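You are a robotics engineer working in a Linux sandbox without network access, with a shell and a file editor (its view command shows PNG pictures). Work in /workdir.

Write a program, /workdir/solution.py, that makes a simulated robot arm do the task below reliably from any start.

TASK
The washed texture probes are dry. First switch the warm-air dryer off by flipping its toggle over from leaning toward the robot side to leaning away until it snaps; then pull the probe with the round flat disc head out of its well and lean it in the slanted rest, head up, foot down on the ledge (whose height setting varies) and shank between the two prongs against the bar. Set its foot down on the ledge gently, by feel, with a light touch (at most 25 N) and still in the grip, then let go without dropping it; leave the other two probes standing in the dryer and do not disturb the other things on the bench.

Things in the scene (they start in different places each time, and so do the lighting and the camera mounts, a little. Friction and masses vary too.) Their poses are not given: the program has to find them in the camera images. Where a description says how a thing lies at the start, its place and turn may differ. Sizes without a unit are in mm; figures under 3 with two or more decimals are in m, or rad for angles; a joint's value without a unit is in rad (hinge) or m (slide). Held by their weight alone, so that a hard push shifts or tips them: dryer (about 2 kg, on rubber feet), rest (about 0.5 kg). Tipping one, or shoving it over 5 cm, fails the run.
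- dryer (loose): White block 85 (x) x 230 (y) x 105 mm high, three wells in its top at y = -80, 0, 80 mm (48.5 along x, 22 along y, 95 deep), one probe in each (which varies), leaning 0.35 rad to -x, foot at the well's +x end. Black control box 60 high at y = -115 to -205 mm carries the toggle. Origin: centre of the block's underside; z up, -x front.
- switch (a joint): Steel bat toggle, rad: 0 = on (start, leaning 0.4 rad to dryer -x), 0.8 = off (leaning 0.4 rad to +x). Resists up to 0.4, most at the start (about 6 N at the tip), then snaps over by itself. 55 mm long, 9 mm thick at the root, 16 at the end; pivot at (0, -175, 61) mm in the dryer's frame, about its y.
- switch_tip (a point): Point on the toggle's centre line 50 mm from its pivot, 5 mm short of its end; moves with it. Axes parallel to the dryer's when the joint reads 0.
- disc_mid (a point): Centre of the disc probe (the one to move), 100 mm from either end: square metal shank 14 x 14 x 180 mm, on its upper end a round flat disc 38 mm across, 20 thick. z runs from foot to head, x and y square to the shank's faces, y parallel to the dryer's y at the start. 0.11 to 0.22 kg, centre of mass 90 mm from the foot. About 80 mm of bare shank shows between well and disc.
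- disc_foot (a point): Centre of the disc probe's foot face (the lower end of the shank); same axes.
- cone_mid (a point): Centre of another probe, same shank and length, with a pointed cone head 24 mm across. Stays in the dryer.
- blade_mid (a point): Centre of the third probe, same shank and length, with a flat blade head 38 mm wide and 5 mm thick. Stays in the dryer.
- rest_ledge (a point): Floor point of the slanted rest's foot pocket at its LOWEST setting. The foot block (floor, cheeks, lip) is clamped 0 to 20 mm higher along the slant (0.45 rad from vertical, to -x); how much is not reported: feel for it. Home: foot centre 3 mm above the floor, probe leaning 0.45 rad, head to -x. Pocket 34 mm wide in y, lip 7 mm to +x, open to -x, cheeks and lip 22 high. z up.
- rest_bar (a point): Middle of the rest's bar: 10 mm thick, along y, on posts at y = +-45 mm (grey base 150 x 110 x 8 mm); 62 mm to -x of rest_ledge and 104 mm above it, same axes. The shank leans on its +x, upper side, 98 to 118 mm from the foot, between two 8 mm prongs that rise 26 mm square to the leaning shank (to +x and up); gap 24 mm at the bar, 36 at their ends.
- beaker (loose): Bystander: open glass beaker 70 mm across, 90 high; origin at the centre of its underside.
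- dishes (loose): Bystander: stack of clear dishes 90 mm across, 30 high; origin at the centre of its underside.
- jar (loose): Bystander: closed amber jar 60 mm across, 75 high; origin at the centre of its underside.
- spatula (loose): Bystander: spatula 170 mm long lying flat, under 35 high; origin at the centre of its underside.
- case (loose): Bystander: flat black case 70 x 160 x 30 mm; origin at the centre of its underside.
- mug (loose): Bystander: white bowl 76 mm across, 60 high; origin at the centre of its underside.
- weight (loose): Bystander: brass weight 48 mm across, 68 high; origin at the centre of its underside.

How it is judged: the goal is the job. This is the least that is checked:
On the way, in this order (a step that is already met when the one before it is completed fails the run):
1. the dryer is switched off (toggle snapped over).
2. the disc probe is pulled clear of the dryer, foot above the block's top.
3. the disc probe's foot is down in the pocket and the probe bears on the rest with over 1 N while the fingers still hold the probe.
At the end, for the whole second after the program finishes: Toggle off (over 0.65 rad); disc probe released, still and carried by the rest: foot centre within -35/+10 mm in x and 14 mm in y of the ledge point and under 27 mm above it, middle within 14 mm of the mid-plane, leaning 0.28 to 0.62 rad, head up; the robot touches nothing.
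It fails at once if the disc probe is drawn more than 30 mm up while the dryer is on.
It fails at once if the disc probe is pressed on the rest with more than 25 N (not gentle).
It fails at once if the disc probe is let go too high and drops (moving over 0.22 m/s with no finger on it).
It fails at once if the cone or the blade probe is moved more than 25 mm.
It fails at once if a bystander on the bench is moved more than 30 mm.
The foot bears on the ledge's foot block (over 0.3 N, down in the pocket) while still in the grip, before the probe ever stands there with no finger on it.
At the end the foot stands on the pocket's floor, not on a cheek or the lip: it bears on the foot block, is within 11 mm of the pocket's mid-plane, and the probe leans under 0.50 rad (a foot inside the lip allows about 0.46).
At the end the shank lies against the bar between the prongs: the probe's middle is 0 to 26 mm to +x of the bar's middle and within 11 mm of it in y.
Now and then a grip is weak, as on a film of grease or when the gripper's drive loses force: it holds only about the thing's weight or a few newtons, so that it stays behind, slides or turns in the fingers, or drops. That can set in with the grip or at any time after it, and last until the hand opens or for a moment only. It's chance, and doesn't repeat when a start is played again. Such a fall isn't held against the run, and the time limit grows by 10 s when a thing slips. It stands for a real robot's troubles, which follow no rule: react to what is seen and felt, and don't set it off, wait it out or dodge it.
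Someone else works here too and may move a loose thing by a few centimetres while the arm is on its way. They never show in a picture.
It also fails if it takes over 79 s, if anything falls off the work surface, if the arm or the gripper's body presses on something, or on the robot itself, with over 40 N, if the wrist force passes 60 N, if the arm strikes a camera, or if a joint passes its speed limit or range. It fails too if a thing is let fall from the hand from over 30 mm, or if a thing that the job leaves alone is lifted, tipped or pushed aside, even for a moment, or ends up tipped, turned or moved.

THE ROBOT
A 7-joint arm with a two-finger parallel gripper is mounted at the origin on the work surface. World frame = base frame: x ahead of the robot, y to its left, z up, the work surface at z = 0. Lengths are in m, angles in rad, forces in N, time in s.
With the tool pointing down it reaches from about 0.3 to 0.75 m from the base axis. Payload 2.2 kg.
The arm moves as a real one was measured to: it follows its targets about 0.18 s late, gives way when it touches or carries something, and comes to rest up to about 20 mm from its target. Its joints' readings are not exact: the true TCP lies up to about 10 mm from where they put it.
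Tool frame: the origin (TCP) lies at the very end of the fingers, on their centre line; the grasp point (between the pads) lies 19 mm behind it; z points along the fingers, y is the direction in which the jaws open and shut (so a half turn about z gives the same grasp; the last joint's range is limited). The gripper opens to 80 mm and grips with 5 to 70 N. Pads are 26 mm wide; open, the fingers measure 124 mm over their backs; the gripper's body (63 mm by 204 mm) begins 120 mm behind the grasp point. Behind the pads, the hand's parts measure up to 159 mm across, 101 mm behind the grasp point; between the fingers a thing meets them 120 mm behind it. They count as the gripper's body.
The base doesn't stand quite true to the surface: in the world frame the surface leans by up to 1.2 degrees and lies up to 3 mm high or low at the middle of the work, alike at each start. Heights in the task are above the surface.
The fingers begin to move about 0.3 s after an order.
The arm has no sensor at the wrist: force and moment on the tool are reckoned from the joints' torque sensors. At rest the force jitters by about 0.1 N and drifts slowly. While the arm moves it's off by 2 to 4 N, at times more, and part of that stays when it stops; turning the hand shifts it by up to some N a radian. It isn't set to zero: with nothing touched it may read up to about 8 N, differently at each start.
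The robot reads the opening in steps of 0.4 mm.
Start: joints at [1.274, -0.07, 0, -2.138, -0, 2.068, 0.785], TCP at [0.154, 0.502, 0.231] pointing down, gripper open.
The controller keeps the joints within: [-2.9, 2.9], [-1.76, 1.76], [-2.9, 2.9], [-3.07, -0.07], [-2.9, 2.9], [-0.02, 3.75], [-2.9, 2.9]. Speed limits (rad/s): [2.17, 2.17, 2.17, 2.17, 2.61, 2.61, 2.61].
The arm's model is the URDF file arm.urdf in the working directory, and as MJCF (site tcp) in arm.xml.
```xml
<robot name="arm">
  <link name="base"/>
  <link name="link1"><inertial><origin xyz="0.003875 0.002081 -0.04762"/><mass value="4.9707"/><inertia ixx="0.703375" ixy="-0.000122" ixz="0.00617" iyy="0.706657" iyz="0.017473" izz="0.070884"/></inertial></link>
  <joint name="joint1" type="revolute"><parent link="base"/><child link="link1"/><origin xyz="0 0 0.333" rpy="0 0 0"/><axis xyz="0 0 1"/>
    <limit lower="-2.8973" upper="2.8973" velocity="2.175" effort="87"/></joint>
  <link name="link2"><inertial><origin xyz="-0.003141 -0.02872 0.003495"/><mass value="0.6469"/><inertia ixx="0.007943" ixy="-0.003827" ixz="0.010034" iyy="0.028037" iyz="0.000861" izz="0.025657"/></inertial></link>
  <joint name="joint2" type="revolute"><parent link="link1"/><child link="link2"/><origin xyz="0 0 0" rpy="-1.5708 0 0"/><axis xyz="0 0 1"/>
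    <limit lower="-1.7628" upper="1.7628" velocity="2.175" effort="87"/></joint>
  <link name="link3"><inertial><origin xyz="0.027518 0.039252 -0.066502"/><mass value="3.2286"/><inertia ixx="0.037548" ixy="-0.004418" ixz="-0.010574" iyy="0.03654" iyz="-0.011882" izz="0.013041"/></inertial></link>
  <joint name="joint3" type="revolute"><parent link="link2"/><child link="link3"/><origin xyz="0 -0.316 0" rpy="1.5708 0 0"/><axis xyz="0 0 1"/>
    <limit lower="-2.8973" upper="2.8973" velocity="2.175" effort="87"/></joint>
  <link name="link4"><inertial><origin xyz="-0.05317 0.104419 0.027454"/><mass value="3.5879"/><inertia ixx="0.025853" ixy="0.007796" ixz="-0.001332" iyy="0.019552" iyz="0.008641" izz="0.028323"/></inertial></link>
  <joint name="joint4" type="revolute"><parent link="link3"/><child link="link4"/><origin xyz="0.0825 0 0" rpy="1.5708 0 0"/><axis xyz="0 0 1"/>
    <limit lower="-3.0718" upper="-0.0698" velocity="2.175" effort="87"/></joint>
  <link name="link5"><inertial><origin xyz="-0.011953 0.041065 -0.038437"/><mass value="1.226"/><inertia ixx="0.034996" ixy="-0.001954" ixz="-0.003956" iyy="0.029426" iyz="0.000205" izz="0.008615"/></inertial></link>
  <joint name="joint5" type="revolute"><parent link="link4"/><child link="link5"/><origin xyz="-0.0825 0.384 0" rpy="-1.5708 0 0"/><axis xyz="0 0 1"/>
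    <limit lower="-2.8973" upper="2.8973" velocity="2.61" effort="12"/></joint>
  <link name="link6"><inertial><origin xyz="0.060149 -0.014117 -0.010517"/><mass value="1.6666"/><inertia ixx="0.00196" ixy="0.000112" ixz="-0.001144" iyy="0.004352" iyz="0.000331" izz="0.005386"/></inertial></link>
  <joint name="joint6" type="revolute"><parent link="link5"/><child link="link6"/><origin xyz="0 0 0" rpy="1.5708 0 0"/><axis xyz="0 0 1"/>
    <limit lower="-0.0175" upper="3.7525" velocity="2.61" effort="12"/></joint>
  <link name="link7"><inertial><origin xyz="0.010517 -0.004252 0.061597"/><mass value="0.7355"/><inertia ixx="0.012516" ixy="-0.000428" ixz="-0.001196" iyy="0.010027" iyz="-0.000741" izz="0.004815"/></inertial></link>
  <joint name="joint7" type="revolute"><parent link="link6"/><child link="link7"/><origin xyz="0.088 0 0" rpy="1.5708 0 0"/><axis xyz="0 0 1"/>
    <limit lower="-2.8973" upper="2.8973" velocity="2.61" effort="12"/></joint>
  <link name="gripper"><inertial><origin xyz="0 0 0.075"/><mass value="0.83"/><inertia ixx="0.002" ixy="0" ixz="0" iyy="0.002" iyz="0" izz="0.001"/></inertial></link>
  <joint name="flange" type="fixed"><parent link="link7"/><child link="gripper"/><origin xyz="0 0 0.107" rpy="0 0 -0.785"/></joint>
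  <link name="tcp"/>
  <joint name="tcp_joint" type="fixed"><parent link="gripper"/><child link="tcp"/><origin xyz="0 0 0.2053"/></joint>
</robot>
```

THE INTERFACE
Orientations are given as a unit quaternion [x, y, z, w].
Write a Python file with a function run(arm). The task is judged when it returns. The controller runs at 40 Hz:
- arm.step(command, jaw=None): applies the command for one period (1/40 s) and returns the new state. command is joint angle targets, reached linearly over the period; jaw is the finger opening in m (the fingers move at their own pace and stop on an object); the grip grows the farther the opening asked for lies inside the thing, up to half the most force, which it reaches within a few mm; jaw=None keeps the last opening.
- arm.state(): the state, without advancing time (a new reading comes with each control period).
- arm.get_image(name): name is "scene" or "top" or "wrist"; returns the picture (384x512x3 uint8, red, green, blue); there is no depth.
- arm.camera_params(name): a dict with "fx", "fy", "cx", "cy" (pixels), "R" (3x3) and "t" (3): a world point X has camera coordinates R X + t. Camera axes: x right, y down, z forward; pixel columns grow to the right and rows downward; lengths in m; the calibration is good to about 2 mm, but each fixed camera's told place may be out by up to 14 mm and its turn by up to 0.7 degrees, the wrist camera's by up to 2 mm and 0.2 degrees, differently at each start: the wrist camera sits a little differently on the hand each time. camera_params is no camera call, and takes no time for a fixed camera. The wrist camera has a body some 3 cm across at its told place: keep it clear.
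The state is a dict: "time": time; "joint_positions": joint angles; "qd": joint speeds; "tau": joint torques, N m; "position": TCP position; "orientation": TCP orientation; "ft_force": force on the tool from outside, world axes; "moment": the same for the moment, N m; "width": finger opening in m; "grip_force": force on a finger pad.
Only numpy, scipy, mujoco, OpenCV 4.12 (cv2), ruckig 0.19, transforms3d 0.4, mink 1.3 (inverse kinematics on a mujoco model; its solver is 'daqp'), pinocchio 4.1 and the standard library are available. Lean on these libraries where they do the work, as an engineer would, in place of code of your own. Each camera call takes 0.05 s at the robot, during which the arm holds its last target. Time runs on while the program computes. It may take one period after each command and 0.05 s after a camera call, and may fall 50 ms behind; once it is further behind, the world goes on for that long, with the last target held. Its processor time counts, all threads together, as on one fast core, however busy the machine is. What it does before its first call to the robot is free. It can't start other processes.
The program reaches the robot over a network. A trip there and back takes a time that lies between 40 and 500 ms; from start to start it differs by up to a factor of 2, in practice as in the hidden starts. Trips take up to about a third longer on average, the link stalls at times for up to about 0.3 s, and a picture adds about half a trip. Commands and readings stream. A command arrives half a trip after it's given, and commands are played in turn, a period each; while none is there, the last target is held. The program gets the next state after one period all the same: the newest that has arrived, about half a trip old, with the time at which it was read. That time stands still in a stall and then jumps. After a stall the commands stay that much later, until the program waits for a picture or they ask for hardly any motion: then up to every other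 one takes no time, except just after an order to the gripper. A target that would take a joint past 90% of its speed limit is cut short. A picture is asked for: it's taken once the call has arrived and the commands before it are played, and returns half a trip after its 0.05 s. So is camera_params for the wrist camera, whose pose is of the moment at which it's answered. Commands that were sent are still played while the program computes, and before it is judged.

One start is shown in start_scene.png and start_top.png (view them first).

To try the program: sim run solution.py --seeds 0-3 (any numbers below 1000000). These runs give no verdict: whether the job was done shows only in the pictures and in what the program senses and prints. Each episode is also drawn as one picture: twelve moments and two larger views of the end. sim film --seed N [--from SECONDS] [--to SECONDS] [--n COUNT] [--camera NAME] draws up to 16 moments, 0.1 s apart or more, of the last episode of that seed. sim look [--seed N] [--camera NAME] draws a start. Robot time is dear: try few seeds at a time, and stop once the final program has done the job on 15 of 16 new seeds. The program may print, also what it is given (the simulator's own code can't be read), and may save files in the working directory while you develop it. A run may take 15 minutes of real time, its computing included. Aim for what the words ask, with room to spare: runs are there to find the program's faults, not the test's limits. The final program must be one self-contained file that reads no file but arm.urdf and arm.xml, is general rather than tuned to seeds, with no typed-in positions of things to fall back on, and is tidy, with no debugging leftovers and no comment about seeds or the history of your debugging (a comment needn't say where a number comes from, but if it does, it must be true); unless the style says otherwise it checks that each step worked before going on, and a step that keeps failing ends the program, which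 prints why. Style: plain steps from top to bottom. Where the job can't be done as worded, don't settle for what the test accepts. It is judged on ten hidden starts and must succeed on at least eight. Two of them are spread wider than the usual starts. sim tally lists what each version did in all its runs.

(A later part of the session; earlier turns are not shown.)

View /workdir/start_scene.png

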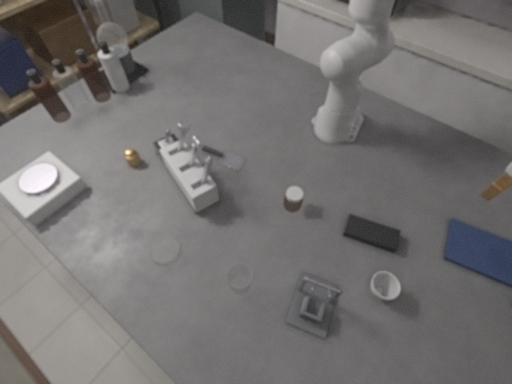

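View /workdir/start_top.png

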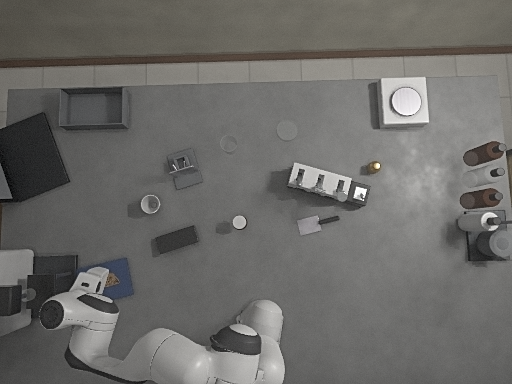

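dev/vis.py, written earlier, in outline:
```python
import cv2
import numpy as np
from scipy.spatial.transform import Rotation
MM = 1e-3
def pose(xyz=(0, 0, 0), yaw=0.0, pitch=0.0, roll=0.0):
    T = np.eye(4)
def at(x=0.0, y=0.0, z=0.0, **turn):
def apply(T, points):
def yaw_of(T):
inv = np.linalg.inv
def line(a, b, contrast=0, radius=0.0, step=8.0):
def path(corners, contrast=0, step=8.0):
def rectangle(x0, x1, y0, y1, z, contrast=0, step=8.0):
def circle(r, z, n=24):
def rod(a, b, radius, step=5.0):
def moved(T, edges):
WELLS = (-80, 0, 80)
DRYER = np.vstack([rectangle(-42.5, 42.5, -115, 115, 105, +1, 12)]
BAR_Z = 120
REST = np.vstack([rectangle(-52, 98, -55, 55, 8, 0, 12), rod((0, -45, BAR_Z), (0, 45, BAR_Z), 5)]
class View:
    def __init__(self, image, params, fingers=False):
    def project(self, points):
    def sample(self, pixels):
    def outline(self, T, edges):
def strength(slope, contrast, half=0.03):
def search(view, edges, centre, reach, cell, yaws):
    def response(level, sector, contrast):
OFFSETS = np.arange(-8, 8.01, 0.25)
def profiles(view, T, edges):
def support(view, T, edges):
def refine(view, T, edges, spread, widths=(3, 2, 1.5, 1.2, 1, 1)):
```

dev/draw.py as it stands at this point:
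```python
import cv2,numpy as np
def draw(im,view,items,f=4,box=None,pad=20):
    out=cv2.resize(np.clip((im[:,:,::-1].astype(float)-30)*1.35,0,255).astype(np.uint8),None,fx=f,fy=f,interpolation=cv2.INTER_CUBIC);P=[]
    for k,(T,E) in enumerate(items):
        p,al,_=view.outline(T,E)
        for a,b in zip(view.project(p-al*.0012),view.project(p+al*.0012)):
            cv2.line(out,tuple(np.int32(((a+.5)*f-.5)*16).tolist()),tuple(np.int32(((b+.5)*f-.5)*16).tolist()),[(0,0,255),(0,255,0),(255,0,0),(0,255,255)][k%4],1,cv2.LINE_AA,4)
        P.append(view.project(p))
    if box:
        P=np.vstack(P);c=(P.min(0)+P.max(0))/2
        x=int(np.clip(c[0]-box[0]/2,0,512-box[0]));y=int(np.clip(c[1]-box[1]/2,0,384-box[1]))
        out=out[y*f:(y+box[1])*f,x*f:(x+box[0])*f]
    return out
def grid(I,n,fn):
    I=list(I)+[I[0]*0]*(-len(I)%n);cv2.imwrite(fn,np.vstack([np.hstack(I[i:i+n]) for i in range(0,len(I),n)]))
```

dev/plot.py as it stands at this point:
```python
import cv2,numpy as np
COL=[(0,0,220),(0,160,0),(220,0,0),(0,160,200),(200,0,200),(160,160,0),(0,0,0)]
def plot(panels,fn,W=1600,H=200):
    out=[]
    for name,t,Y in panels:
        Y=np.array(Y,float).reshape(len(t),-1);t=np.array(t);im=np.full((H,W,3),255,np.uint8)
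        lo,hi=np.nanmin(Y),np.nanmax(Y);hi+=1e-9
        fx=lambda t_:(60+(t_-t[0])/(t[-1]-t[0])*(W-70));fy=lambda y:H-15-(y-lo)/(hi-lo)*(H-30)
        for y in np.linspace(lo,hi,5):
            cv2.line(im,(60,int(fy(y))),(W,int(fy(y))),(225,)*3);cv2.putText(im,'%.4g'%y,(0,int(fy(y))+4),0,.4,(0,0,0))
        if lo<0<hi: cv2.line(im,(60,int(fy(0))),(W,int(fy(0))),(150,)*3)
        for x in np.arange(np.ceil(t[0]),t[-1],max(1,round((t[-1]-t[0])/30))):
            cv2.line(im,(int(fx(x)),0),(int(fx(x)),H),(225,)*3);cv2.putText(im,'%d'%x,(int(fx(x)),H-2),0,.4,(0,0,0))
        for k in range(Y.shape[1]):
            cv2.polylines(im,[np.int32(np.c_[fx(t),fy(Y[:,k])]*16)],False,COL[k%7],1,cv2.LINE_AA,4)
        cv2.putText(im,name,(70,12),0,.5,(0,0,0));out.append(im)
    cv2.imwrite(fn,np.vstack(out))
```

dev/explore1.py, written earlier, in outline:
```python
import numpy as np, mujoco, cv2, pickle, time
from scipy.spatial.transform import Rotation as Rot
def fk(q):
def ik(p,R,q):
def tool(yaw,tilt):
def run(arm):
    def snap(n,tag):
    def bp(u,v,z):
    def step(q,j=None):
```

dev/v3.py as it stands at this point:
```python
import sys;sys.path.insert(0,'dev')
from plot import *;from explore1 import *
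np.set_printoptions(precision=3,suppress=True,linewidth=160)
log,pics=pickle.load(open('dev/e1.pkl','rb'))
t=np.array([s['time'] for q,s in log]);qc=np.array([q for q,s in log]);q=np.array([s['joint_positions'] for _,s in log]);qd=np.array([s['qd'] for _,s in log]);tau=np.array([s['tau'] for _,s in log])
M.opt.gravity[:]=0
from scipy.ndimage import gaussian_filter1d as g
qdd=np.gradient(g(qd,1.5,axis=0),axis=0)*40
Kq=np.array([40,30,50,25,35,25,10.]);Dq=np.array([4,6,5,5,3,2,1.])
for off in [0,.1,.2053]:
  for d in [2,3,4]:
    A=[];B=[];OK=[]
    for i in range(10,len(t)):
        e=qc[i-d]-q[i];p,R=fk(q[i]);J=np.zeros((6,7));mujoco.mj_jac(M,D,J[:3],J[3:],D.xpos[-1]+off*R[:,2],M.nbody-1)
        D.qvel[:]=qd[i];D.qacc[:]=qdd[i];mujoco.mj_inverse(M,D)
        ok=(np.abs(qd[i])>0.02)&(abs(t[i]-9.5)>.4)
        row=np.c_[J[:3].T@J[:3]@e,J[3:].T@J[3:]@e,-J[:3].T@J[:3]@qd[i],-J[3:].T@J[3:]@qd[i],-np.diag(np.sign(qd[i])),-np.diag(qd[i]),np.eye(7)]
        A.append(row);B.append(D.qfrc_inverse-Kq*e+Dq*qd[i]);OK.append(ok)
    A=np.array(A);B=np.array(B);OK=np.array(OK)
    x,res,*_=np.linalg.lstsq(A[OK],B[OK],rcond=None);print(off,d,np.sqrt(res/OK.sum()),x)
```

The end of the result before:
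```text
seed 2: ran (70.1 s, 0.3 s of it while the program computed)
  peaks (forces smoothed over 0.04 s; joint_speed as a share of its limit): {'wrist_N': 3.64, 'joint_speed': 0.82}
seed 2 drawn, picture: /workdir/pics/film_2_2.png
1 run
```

```bash
cd /workdir; cat > dev/t2.py <<'EOF'
import sys;sys.path.insert(0,'dev')
from vis import *;from draw import *;from plot import plot;from explore1 import fk,Rot;import pickle,time
np.set_printoptions(precision=1,suppress=True,linewidth=200)
log,pics,Dr,Rs=pickle.load(open('dev/e2.pkl','rb'))
I=[];out=[]
for tag,n,im,c,s,k in pics[1:]:
    v=View(im,c,True);E,T=(REST,Rs) if tag[0]=='r' else (DRYER,Dr)
    T,s0=search(v,E,T[:3,3],(.06,.06),.002,yaw_of(T)+np.arange(-.3,.31,.04))
    T,sc=refine(v,T,E,[.01,.01,.006,.015,.015,.05]);e=s['joint_positions']-log[k-1][0]
    P=apply(inv(Dr),apply(T,np.array([-.03,0,.12])))*1000-[-30,0,120]
    print(tag.ljust(9),P,Rotation.from_matrix((inv(Dr)@T)[:3,:3]).as_euler('xyz')*100,round(sc,2),e*1000)
    if tag[0]=='r' or len(I)<4: I.append(draw(im,v,[(T,E)],5,(180,150)))
grid(I,2,'dev/b.png')
t=np.array([s['time'] for q,s in log]);qc=np.array([q for q,s in log]);q=np.array([s['joint_positions'] for _,s in log]);qd=np.array([s['qd'] for _,s in log])
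pe=[];re=[]
for a,b in zip(qc,q):
    p,R=fk(a);p2,R2=fk(b);pe.append(p2-p);re.append(Rot.from_matrix(R2@R.T).as_rotvec())
plot([('qerr',t,np.clip(q-qc,-.06,.06)),('qd',t,np.clip(qd,-.1,.1)),('pe',t,np.clip(pe,-.02,.02)),('re',t,np.clip(re,-.05,.05)),('F',t,[s['ft_force'] for _,s in log]),('M',t,[s['moment'] for _,s in log])],'dev/a.png',2000,260)
EOF
python3 dev/t2.py
```

View /workdir/dev/a.png

View /workdir/dev/b.png

```text
rest      [  28.4 -129.9   -7.7] [  0.1  -0.4 156.8] 0.44 [-14.7  -0.8   6.5 -32.2  15.2  30.7  12.8]
rest      [  24.4 -127.4    3.1] [ -0.7   0.4 158.4] 0.4 [ 14.8   2.7 -14.2   8.5  15.2 -13.9  15.5]
rest      [  24.4 -126.5   11. ] [ -0.5   0.1 158.5] 0.43 [  8.4  10.3  -9.2   3.9  17.5 -15.1  15. ]
dry       [ -4.  -18.8   4.1] [1.3 0.2 1.4] 0.88 [ 18.1   7.9 -18.    6.1  18.9 -14.  -27.7]
dry 0 1   [ -4.1 -18.7   4.7] [ 1.8 -0.3  1.4] 0.86 [ -0.3   7.9  -3.1   5.6  18.8 -13.9 -27.1]
dry 0 0   [ -3.7 -18.9   3. ] [1.5 0.2 1.2] 0.88 [  4.9   7.9  -3.5   5.6  18.8 -13.9 -24.2]
dry 0 -1  [ -4.2 -19.1   3.1] [1.3 0.1 1.4] 0.91 [  5.1   7.9  -3.5   5.6  18.8 -13.9 -23.9]
dry 0 0   [ -4.  -18.8   3.3] [1.2 0.1 1.4] 0.88 [ -0.    8.   -2.8   5.4  18.8 -13.8 -23.9]
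dry 1 1   [ -4.1 -18.3   3.6] [1.4 0.2 1.3] 0.89 [ -0.1   3.1  -2.8  -1.2  18.6 -11.  -23.8]
dry 1 0   [ -4.3 -18.6   3.8] [1.6 0.  1.5] 0.88 [ -0.1  20.1  -2.8  -0.9  18.6   1.5 -23.9]
dry 1 -1  [ -3.7 -19.2   3.5] [1.6 0.3 1.4] 0.88 [ -0.1  19.6  -2.8  -0.6  18.6   1.8 -23.8]
dry 1 0   [ -4.1 -18.5   4.3] [1.6 0.2 1.3] 0.88 [ -0.    2.6  -2.7  -5.1  18.5   1.8 -23.9]
dry 2 1   [ -4.5 -18.3   5.3] [ 1.8 -0.2  1.3] 0.87 [  0.6   2.6  -4.1  -5.1  18.5   1.8 -23.9]
dry 2 0   [ -3.8 -18.5   3.8] [1.3 0.2 1.4] 0.87 [  0.6   2.7  -1.1  -5.2  18.4   1.8 -23.6]
dry 2 -1  [ -4.5 -18.8   2.8] [ 1.2 -0.1  1.3] 0.9 [  0.6   2.6  -1.2  -5.1  18.4   1.8 -23.6]
dry 2 0   [ -4.  -18.5   3.7] [1.3 0.1 1.3] 0.88 [  0.9   2.6  -4.4  -5.2  18.4   1.8 -23.7]
dry 3 1   [ -3.8 -18.8   3.5] [1.2 0.  1.1] 0.89 [  0.8   2.6  -4.4 -13.4  18.4   2.8 -23.7]
dry 3 0   [ -4.1 -18.5   3.7] [1.3 0.2 1.3] 0.88 [  0.9   5.3  -4.4  -1.6  18.4   2.8 -23.7]
dry 3 -1  [ -5.2 -18.3   4.6] [ 1.8 -0.3  1.5] 0.86 [  0.8   5.6  -4.4  -1.1  18.4   2.8 -23.7]
dry 3 0   [ -4.  -18.4   3.8] [1.4 0.1 1.3] 0.88 [  0.8   5.6  -4.4 -11.8  18.3   3.3 -23.7]
dry 4 1   [ -4.3 -18.8   3.6] [1.6 0.1 1.4] 0.88 [  0.8   5.6  -4.4 -11.8 -15.8   3.3 -15.3]
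dry 4 0   [ -4.4 -18.6   4. ] [1.6 0.1 1.5] 0.88 [  0.9   5.7  -4.4 -11.8  17.7   3.3 -15.2]
dry 4 -1  [ -3.9 -18.2   3.7] [1.5 0.1 1.5] 0.88 [  0.9   5.6  -4.4 -11.8  17.8   3.3 -15.3]
dry 4 0   [ -4.1 -18.5   3.6] [1.4 0.3 1.5] 0.87 [  0.8   5.6  -4.4 -11.8 -15.9   3.3 -14.1]
dry 5 1   [ -4.3 -17.9   3.6] [1.5 0.4 1.5] 0.88 [  0.8   5.7  -4.4 -11.8 -15.8  -0.8 -13.9]
dry 5 0   [ -4.1 -18.3   3.6] [1.4 0.1 1.4] 0.88 [  0.8   5.6  -4.4 -11.8 -15.8  23.3 -13.9]
dry 5 -1  [ -4.  -18.8   4.2] [1.5 0.  1.3] 0.87 [  0.8   5.6  -4.3 -11.8 -15.8  23.3 -13.9]
dry 5 0   [ -4.  -18.3   3.7] [1.2 0.  1.2] 0.88 [  0.8   5.6  -4.4 -11.8 -15.8  -0.9 -13.9]
dry 6 1   [ -4.1 -18.1   3.7] [1.4 0.2 1.3] 0.88 [  0.8   5.6  -4.4 -11.8 -15.8  -0.8 -14.4]
dry 6 0   [ -3.9 -18.4   3.8] [1.4 0.2 1.4] 0.88 [  0.8   5.6  -3.  -11.8 -15.8  -0.8  27.5]
dry 6 -1  [ -3.9 -18.5   3.7] [1.4 0.1 1.4] 0.88 [  0.8   5.6  -3.  -11.8 -15.8  -0.8  27.6]
dry 6 0   [ -4.  -18.6   3.8] [1.4 0.2 1.4] 0.87 [  0.8   5.6  -3.  -11.8 -15.7  -0.9 -13.5]
dry       [ -3.6 -18.9   4. ] [ 1.2 -0.   1.2] 0.88 [ -0.5  -2.5   4.   -0.1 -13.7 -17.  -12. ]
dry       [ -4.7 -17.7   3.9] [1.5 0.2 1.6] 0.88 [ -0.7  -2.2   3.7   0.  -16.  -16.9 -12.9]
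dry       [ -4.9 -17.4   3.8] [ 1.7 -0.3  1.6] 0.84 [ 15.2  35.7 -17.   18.1  24.9   0.7 -29.8]
dry       [ -4.7 -16.9   4.7] [1.9 0.1 1.6] 0.78 [ -1.9 -13.   -4.4 -21.4  -8.5   1.4 -19.5]
```

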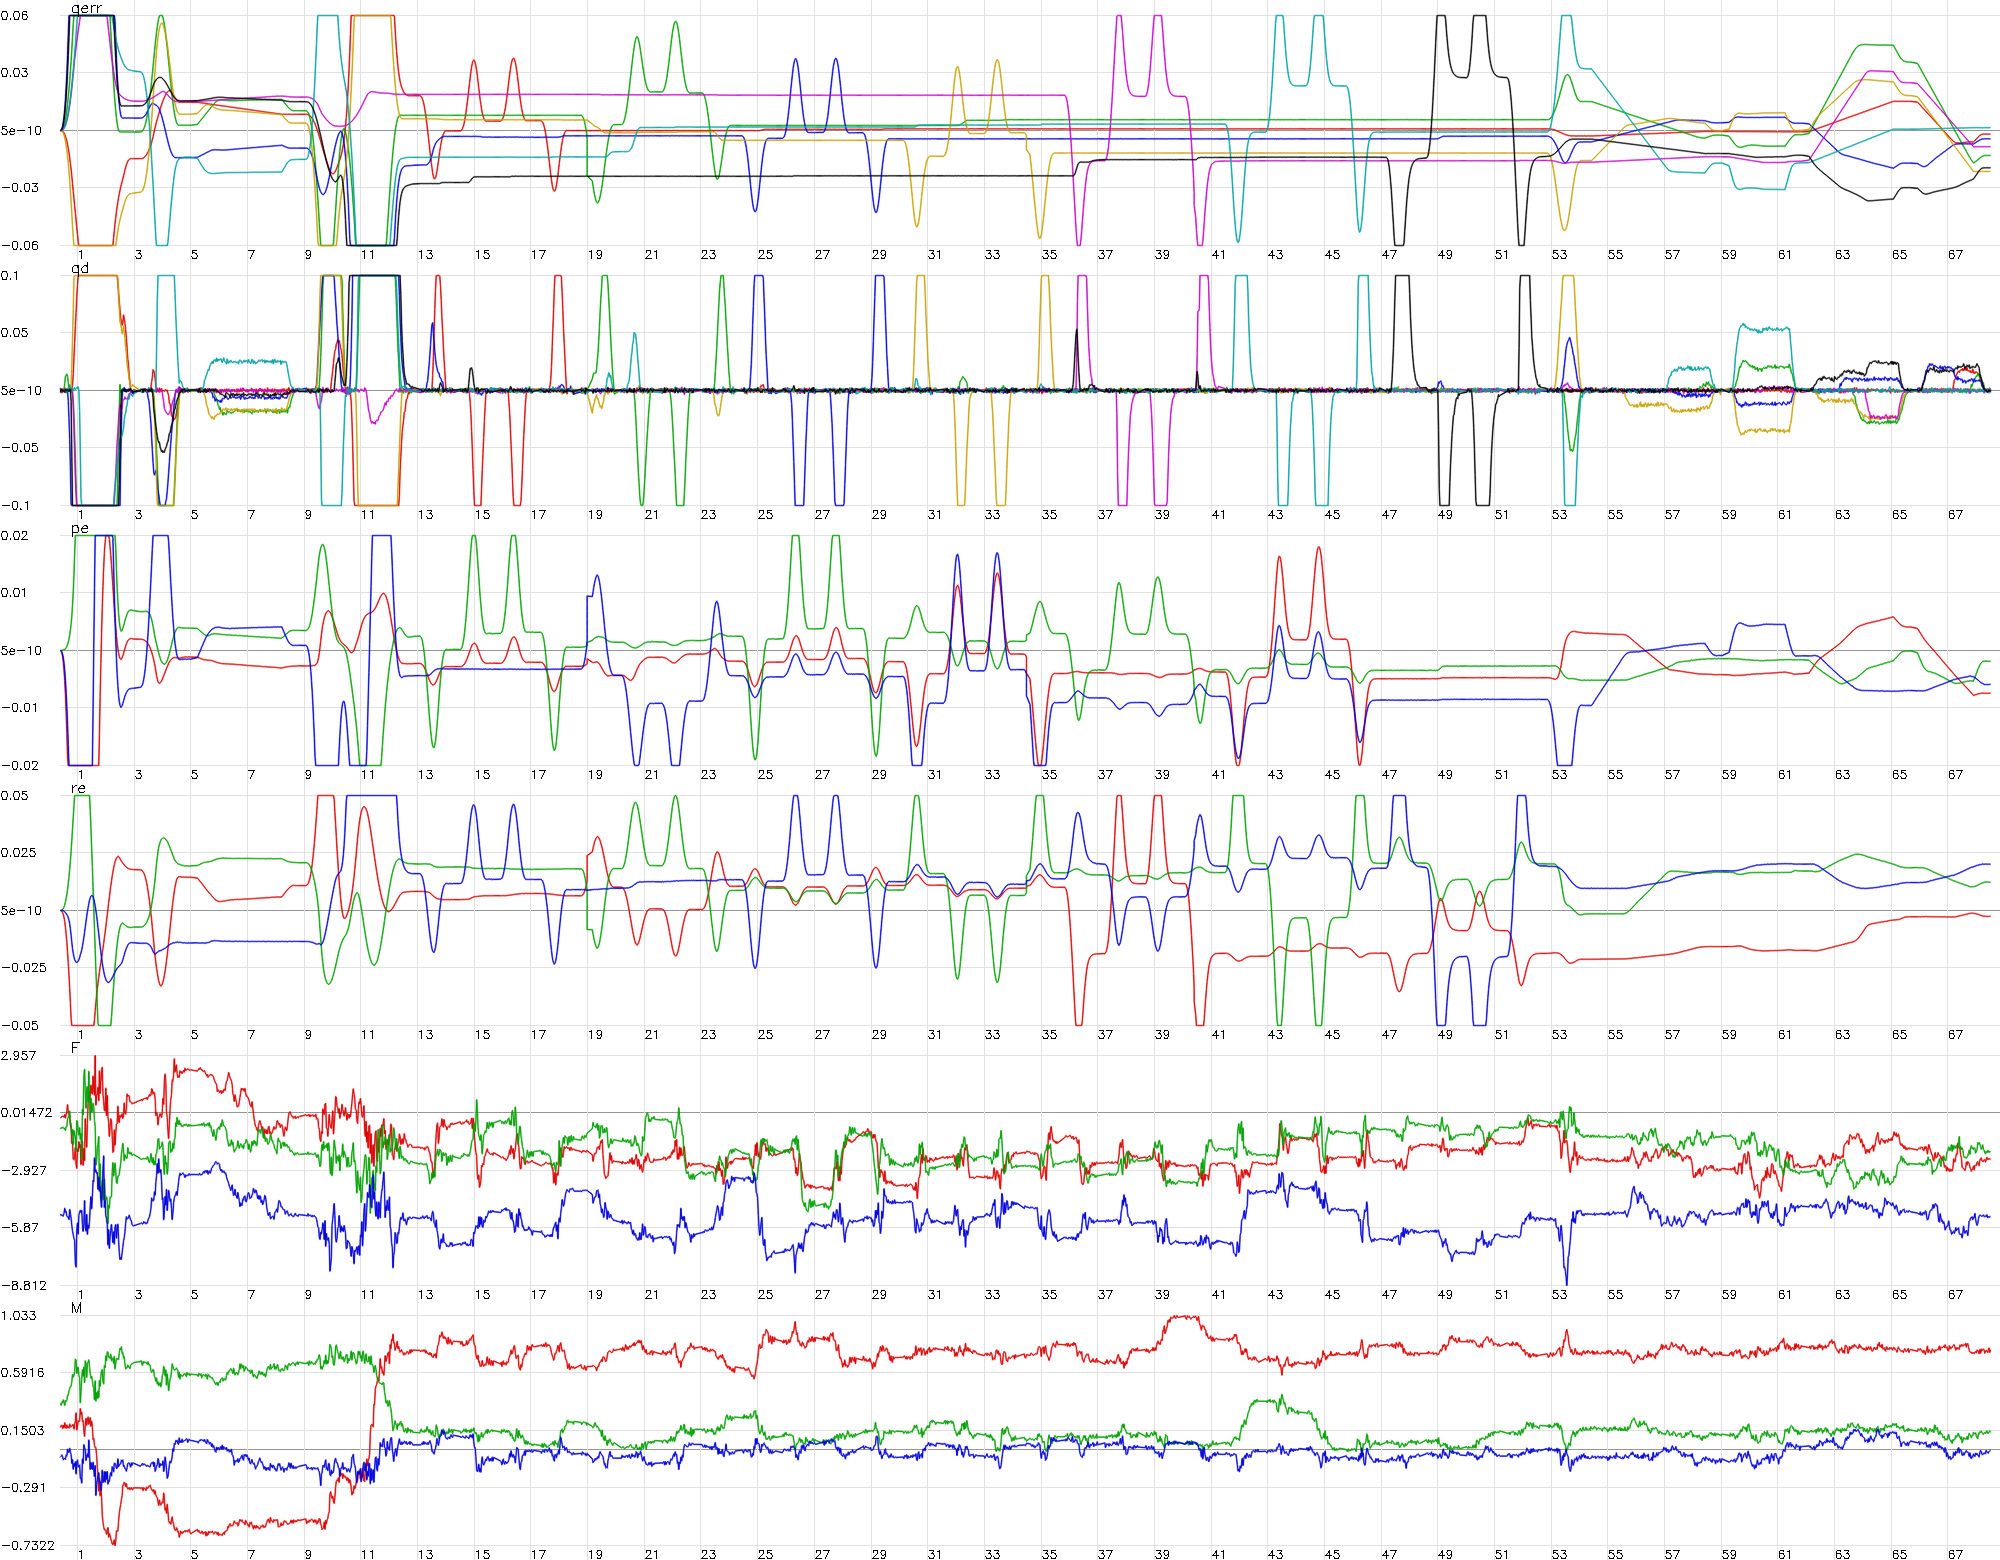

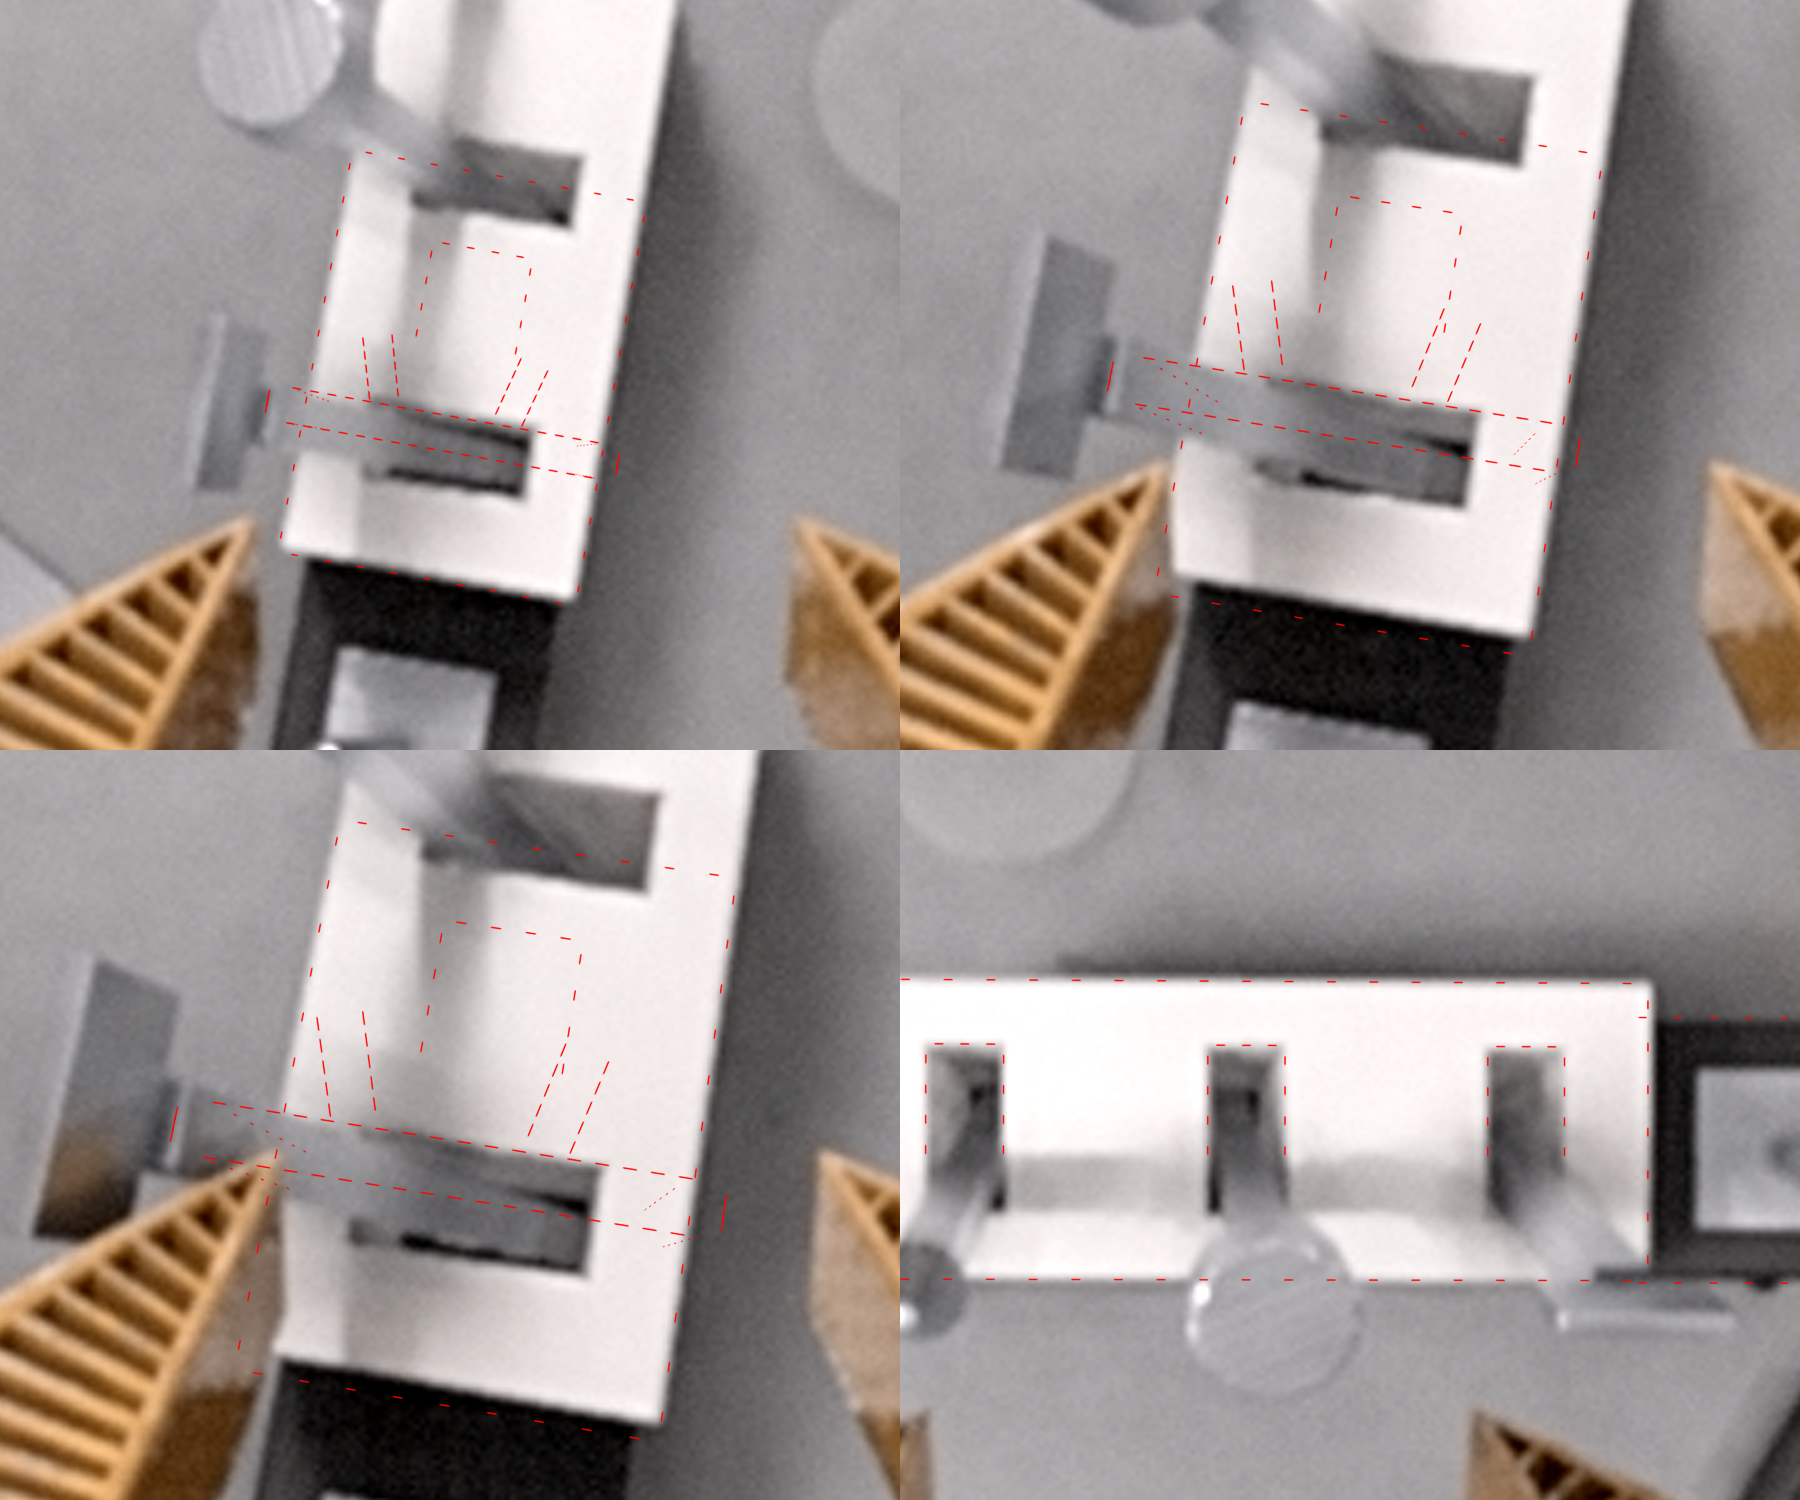

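```bash
cd /workdir; cat > dev/v3.py <<'EOF'
import sys;sys.path.insert(0,'dev')
from plot import *;from explore1 import *
np.set_printoptions(precision=3,suppress=True,linewidth=200)
from scipy.optimize import least_squares
M.opt.gravity[:]=0
# statics from the stops and slow moves: K(q)(qc-q) = f sign + bias, for joints that were the last to move
for fn in ['e2','e1']:
  log=pickle.load(open(f'dev/{fn}.pkl','rb'))[0]
  t=np.array([s['time'] for q,s in log]);qc=np.array([q for q,s in log]);q=np.array([s['joint_positions'] for _,s in log]);qd=np.array([s['qd'] for _,s in log])
  from scipy.ndimage import gaussian_filter1d as g
  v=g(qd,2,axis=0);qdd=np.gradient(v,axis=0)*40
  Kq=np.array([40,30,50,25,35,25,10.])
  for off in [0,.1,.2]:
   for d in [2,4,5,6]:
    A=[];B=[];OK=[]
    for i in range(10,len(t)):
        if np.abs(v[i]).max()<.006 or np.abs(v[i]).max()>.3 or np.ptp(np.diff(t[i-8:i+8]))>.06: continue
        e=g(qc[i-d-6:i-d+7],2,axis=0)[6]-g(q[i-6:i+7],2,axis=0)[6];p,R=fk(q[i]);J=np.zeros((6,7));mujoco.mj_jac(M,D,J[:3],J[3:],D.xpos[-1]+off*R[:,2],M.nbody-1)
        D.qvel[:]=v[i];D.qacc[:]=qdd[i];mujoco.mj_inverse(M,D)
        ok=(np.abs(v[i])>0.006)
        row=np.c_[J[:3].T@J[:3]@e,J[3:].T@J[3:]@e,-J[:3].T@J[:3]@v[i],-J[3:].T@J[3:]@v[i],-D.qfrc_inverse,J[2],-np.diag(np.sign(v[i])),-np.diag(v[i]),np.eye(7)]
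        A.append(row);B.append(-Kq*e);OK.append(ok)
    A=np.array(A);B=np.array(B);OK=np.array(OK)
    s=least_squares(lambda x:A[OK]@x-B[OK],np.zeros(A.shape[2]),jac=lambda x:A[OK],loss='soft_l1',f_scale=.05);x=s.x;print(fn,off,d,np.median(abs(s.fun)).round(3),x[:6],x[6:13],x[13:20].round(1),x[20:].round(2))
EOF
python3 dev/v3.py
```

```text
e2 0 2 0.076 [131.018  -0.949  14.116  -1.297   0.917  -1.303] [0.621 0.786 0.45  0.632 0.628 0.525 0.219] [ 6.   8.  10.1  6.6  6.5  4.2  2.8] [ 0.15  0.14 -0.14  0.02  0.09  0.25 -0.  ]
e2 0 4 0.035 [299.124   9.299  33.291   1.054   1.136  -2.33 ] [0.74  1.026 0.605 0.912 0.808 0.553 0.395] [4.4 6.8 7.7 5.4 4.4 3.1 1.8] [ 0.26  0.23  0.04 -0.04 -0.03  0.21 -0.02]
Traceback (most recent call last):
  File "/workdir/dev/v3.py", line 18, in <module>
    e=g(qc[i-d-6:i-d+7],2,axis=0)[6]-g(q[i-6:i+7],2,axis=0)[6];p,R=fk(q[i]);J=np.zeros((6,7));mujoco.mj_jac(M,D,J[:3],J[3:],D.xpos[-1]+off*R[:,2],M.nbody-1)
      ~~~~~~~~~~~~~~~~~~~~~~~~~~~^^^
IndexError: index 6 is out of bounds for axis 0 with size 0
```

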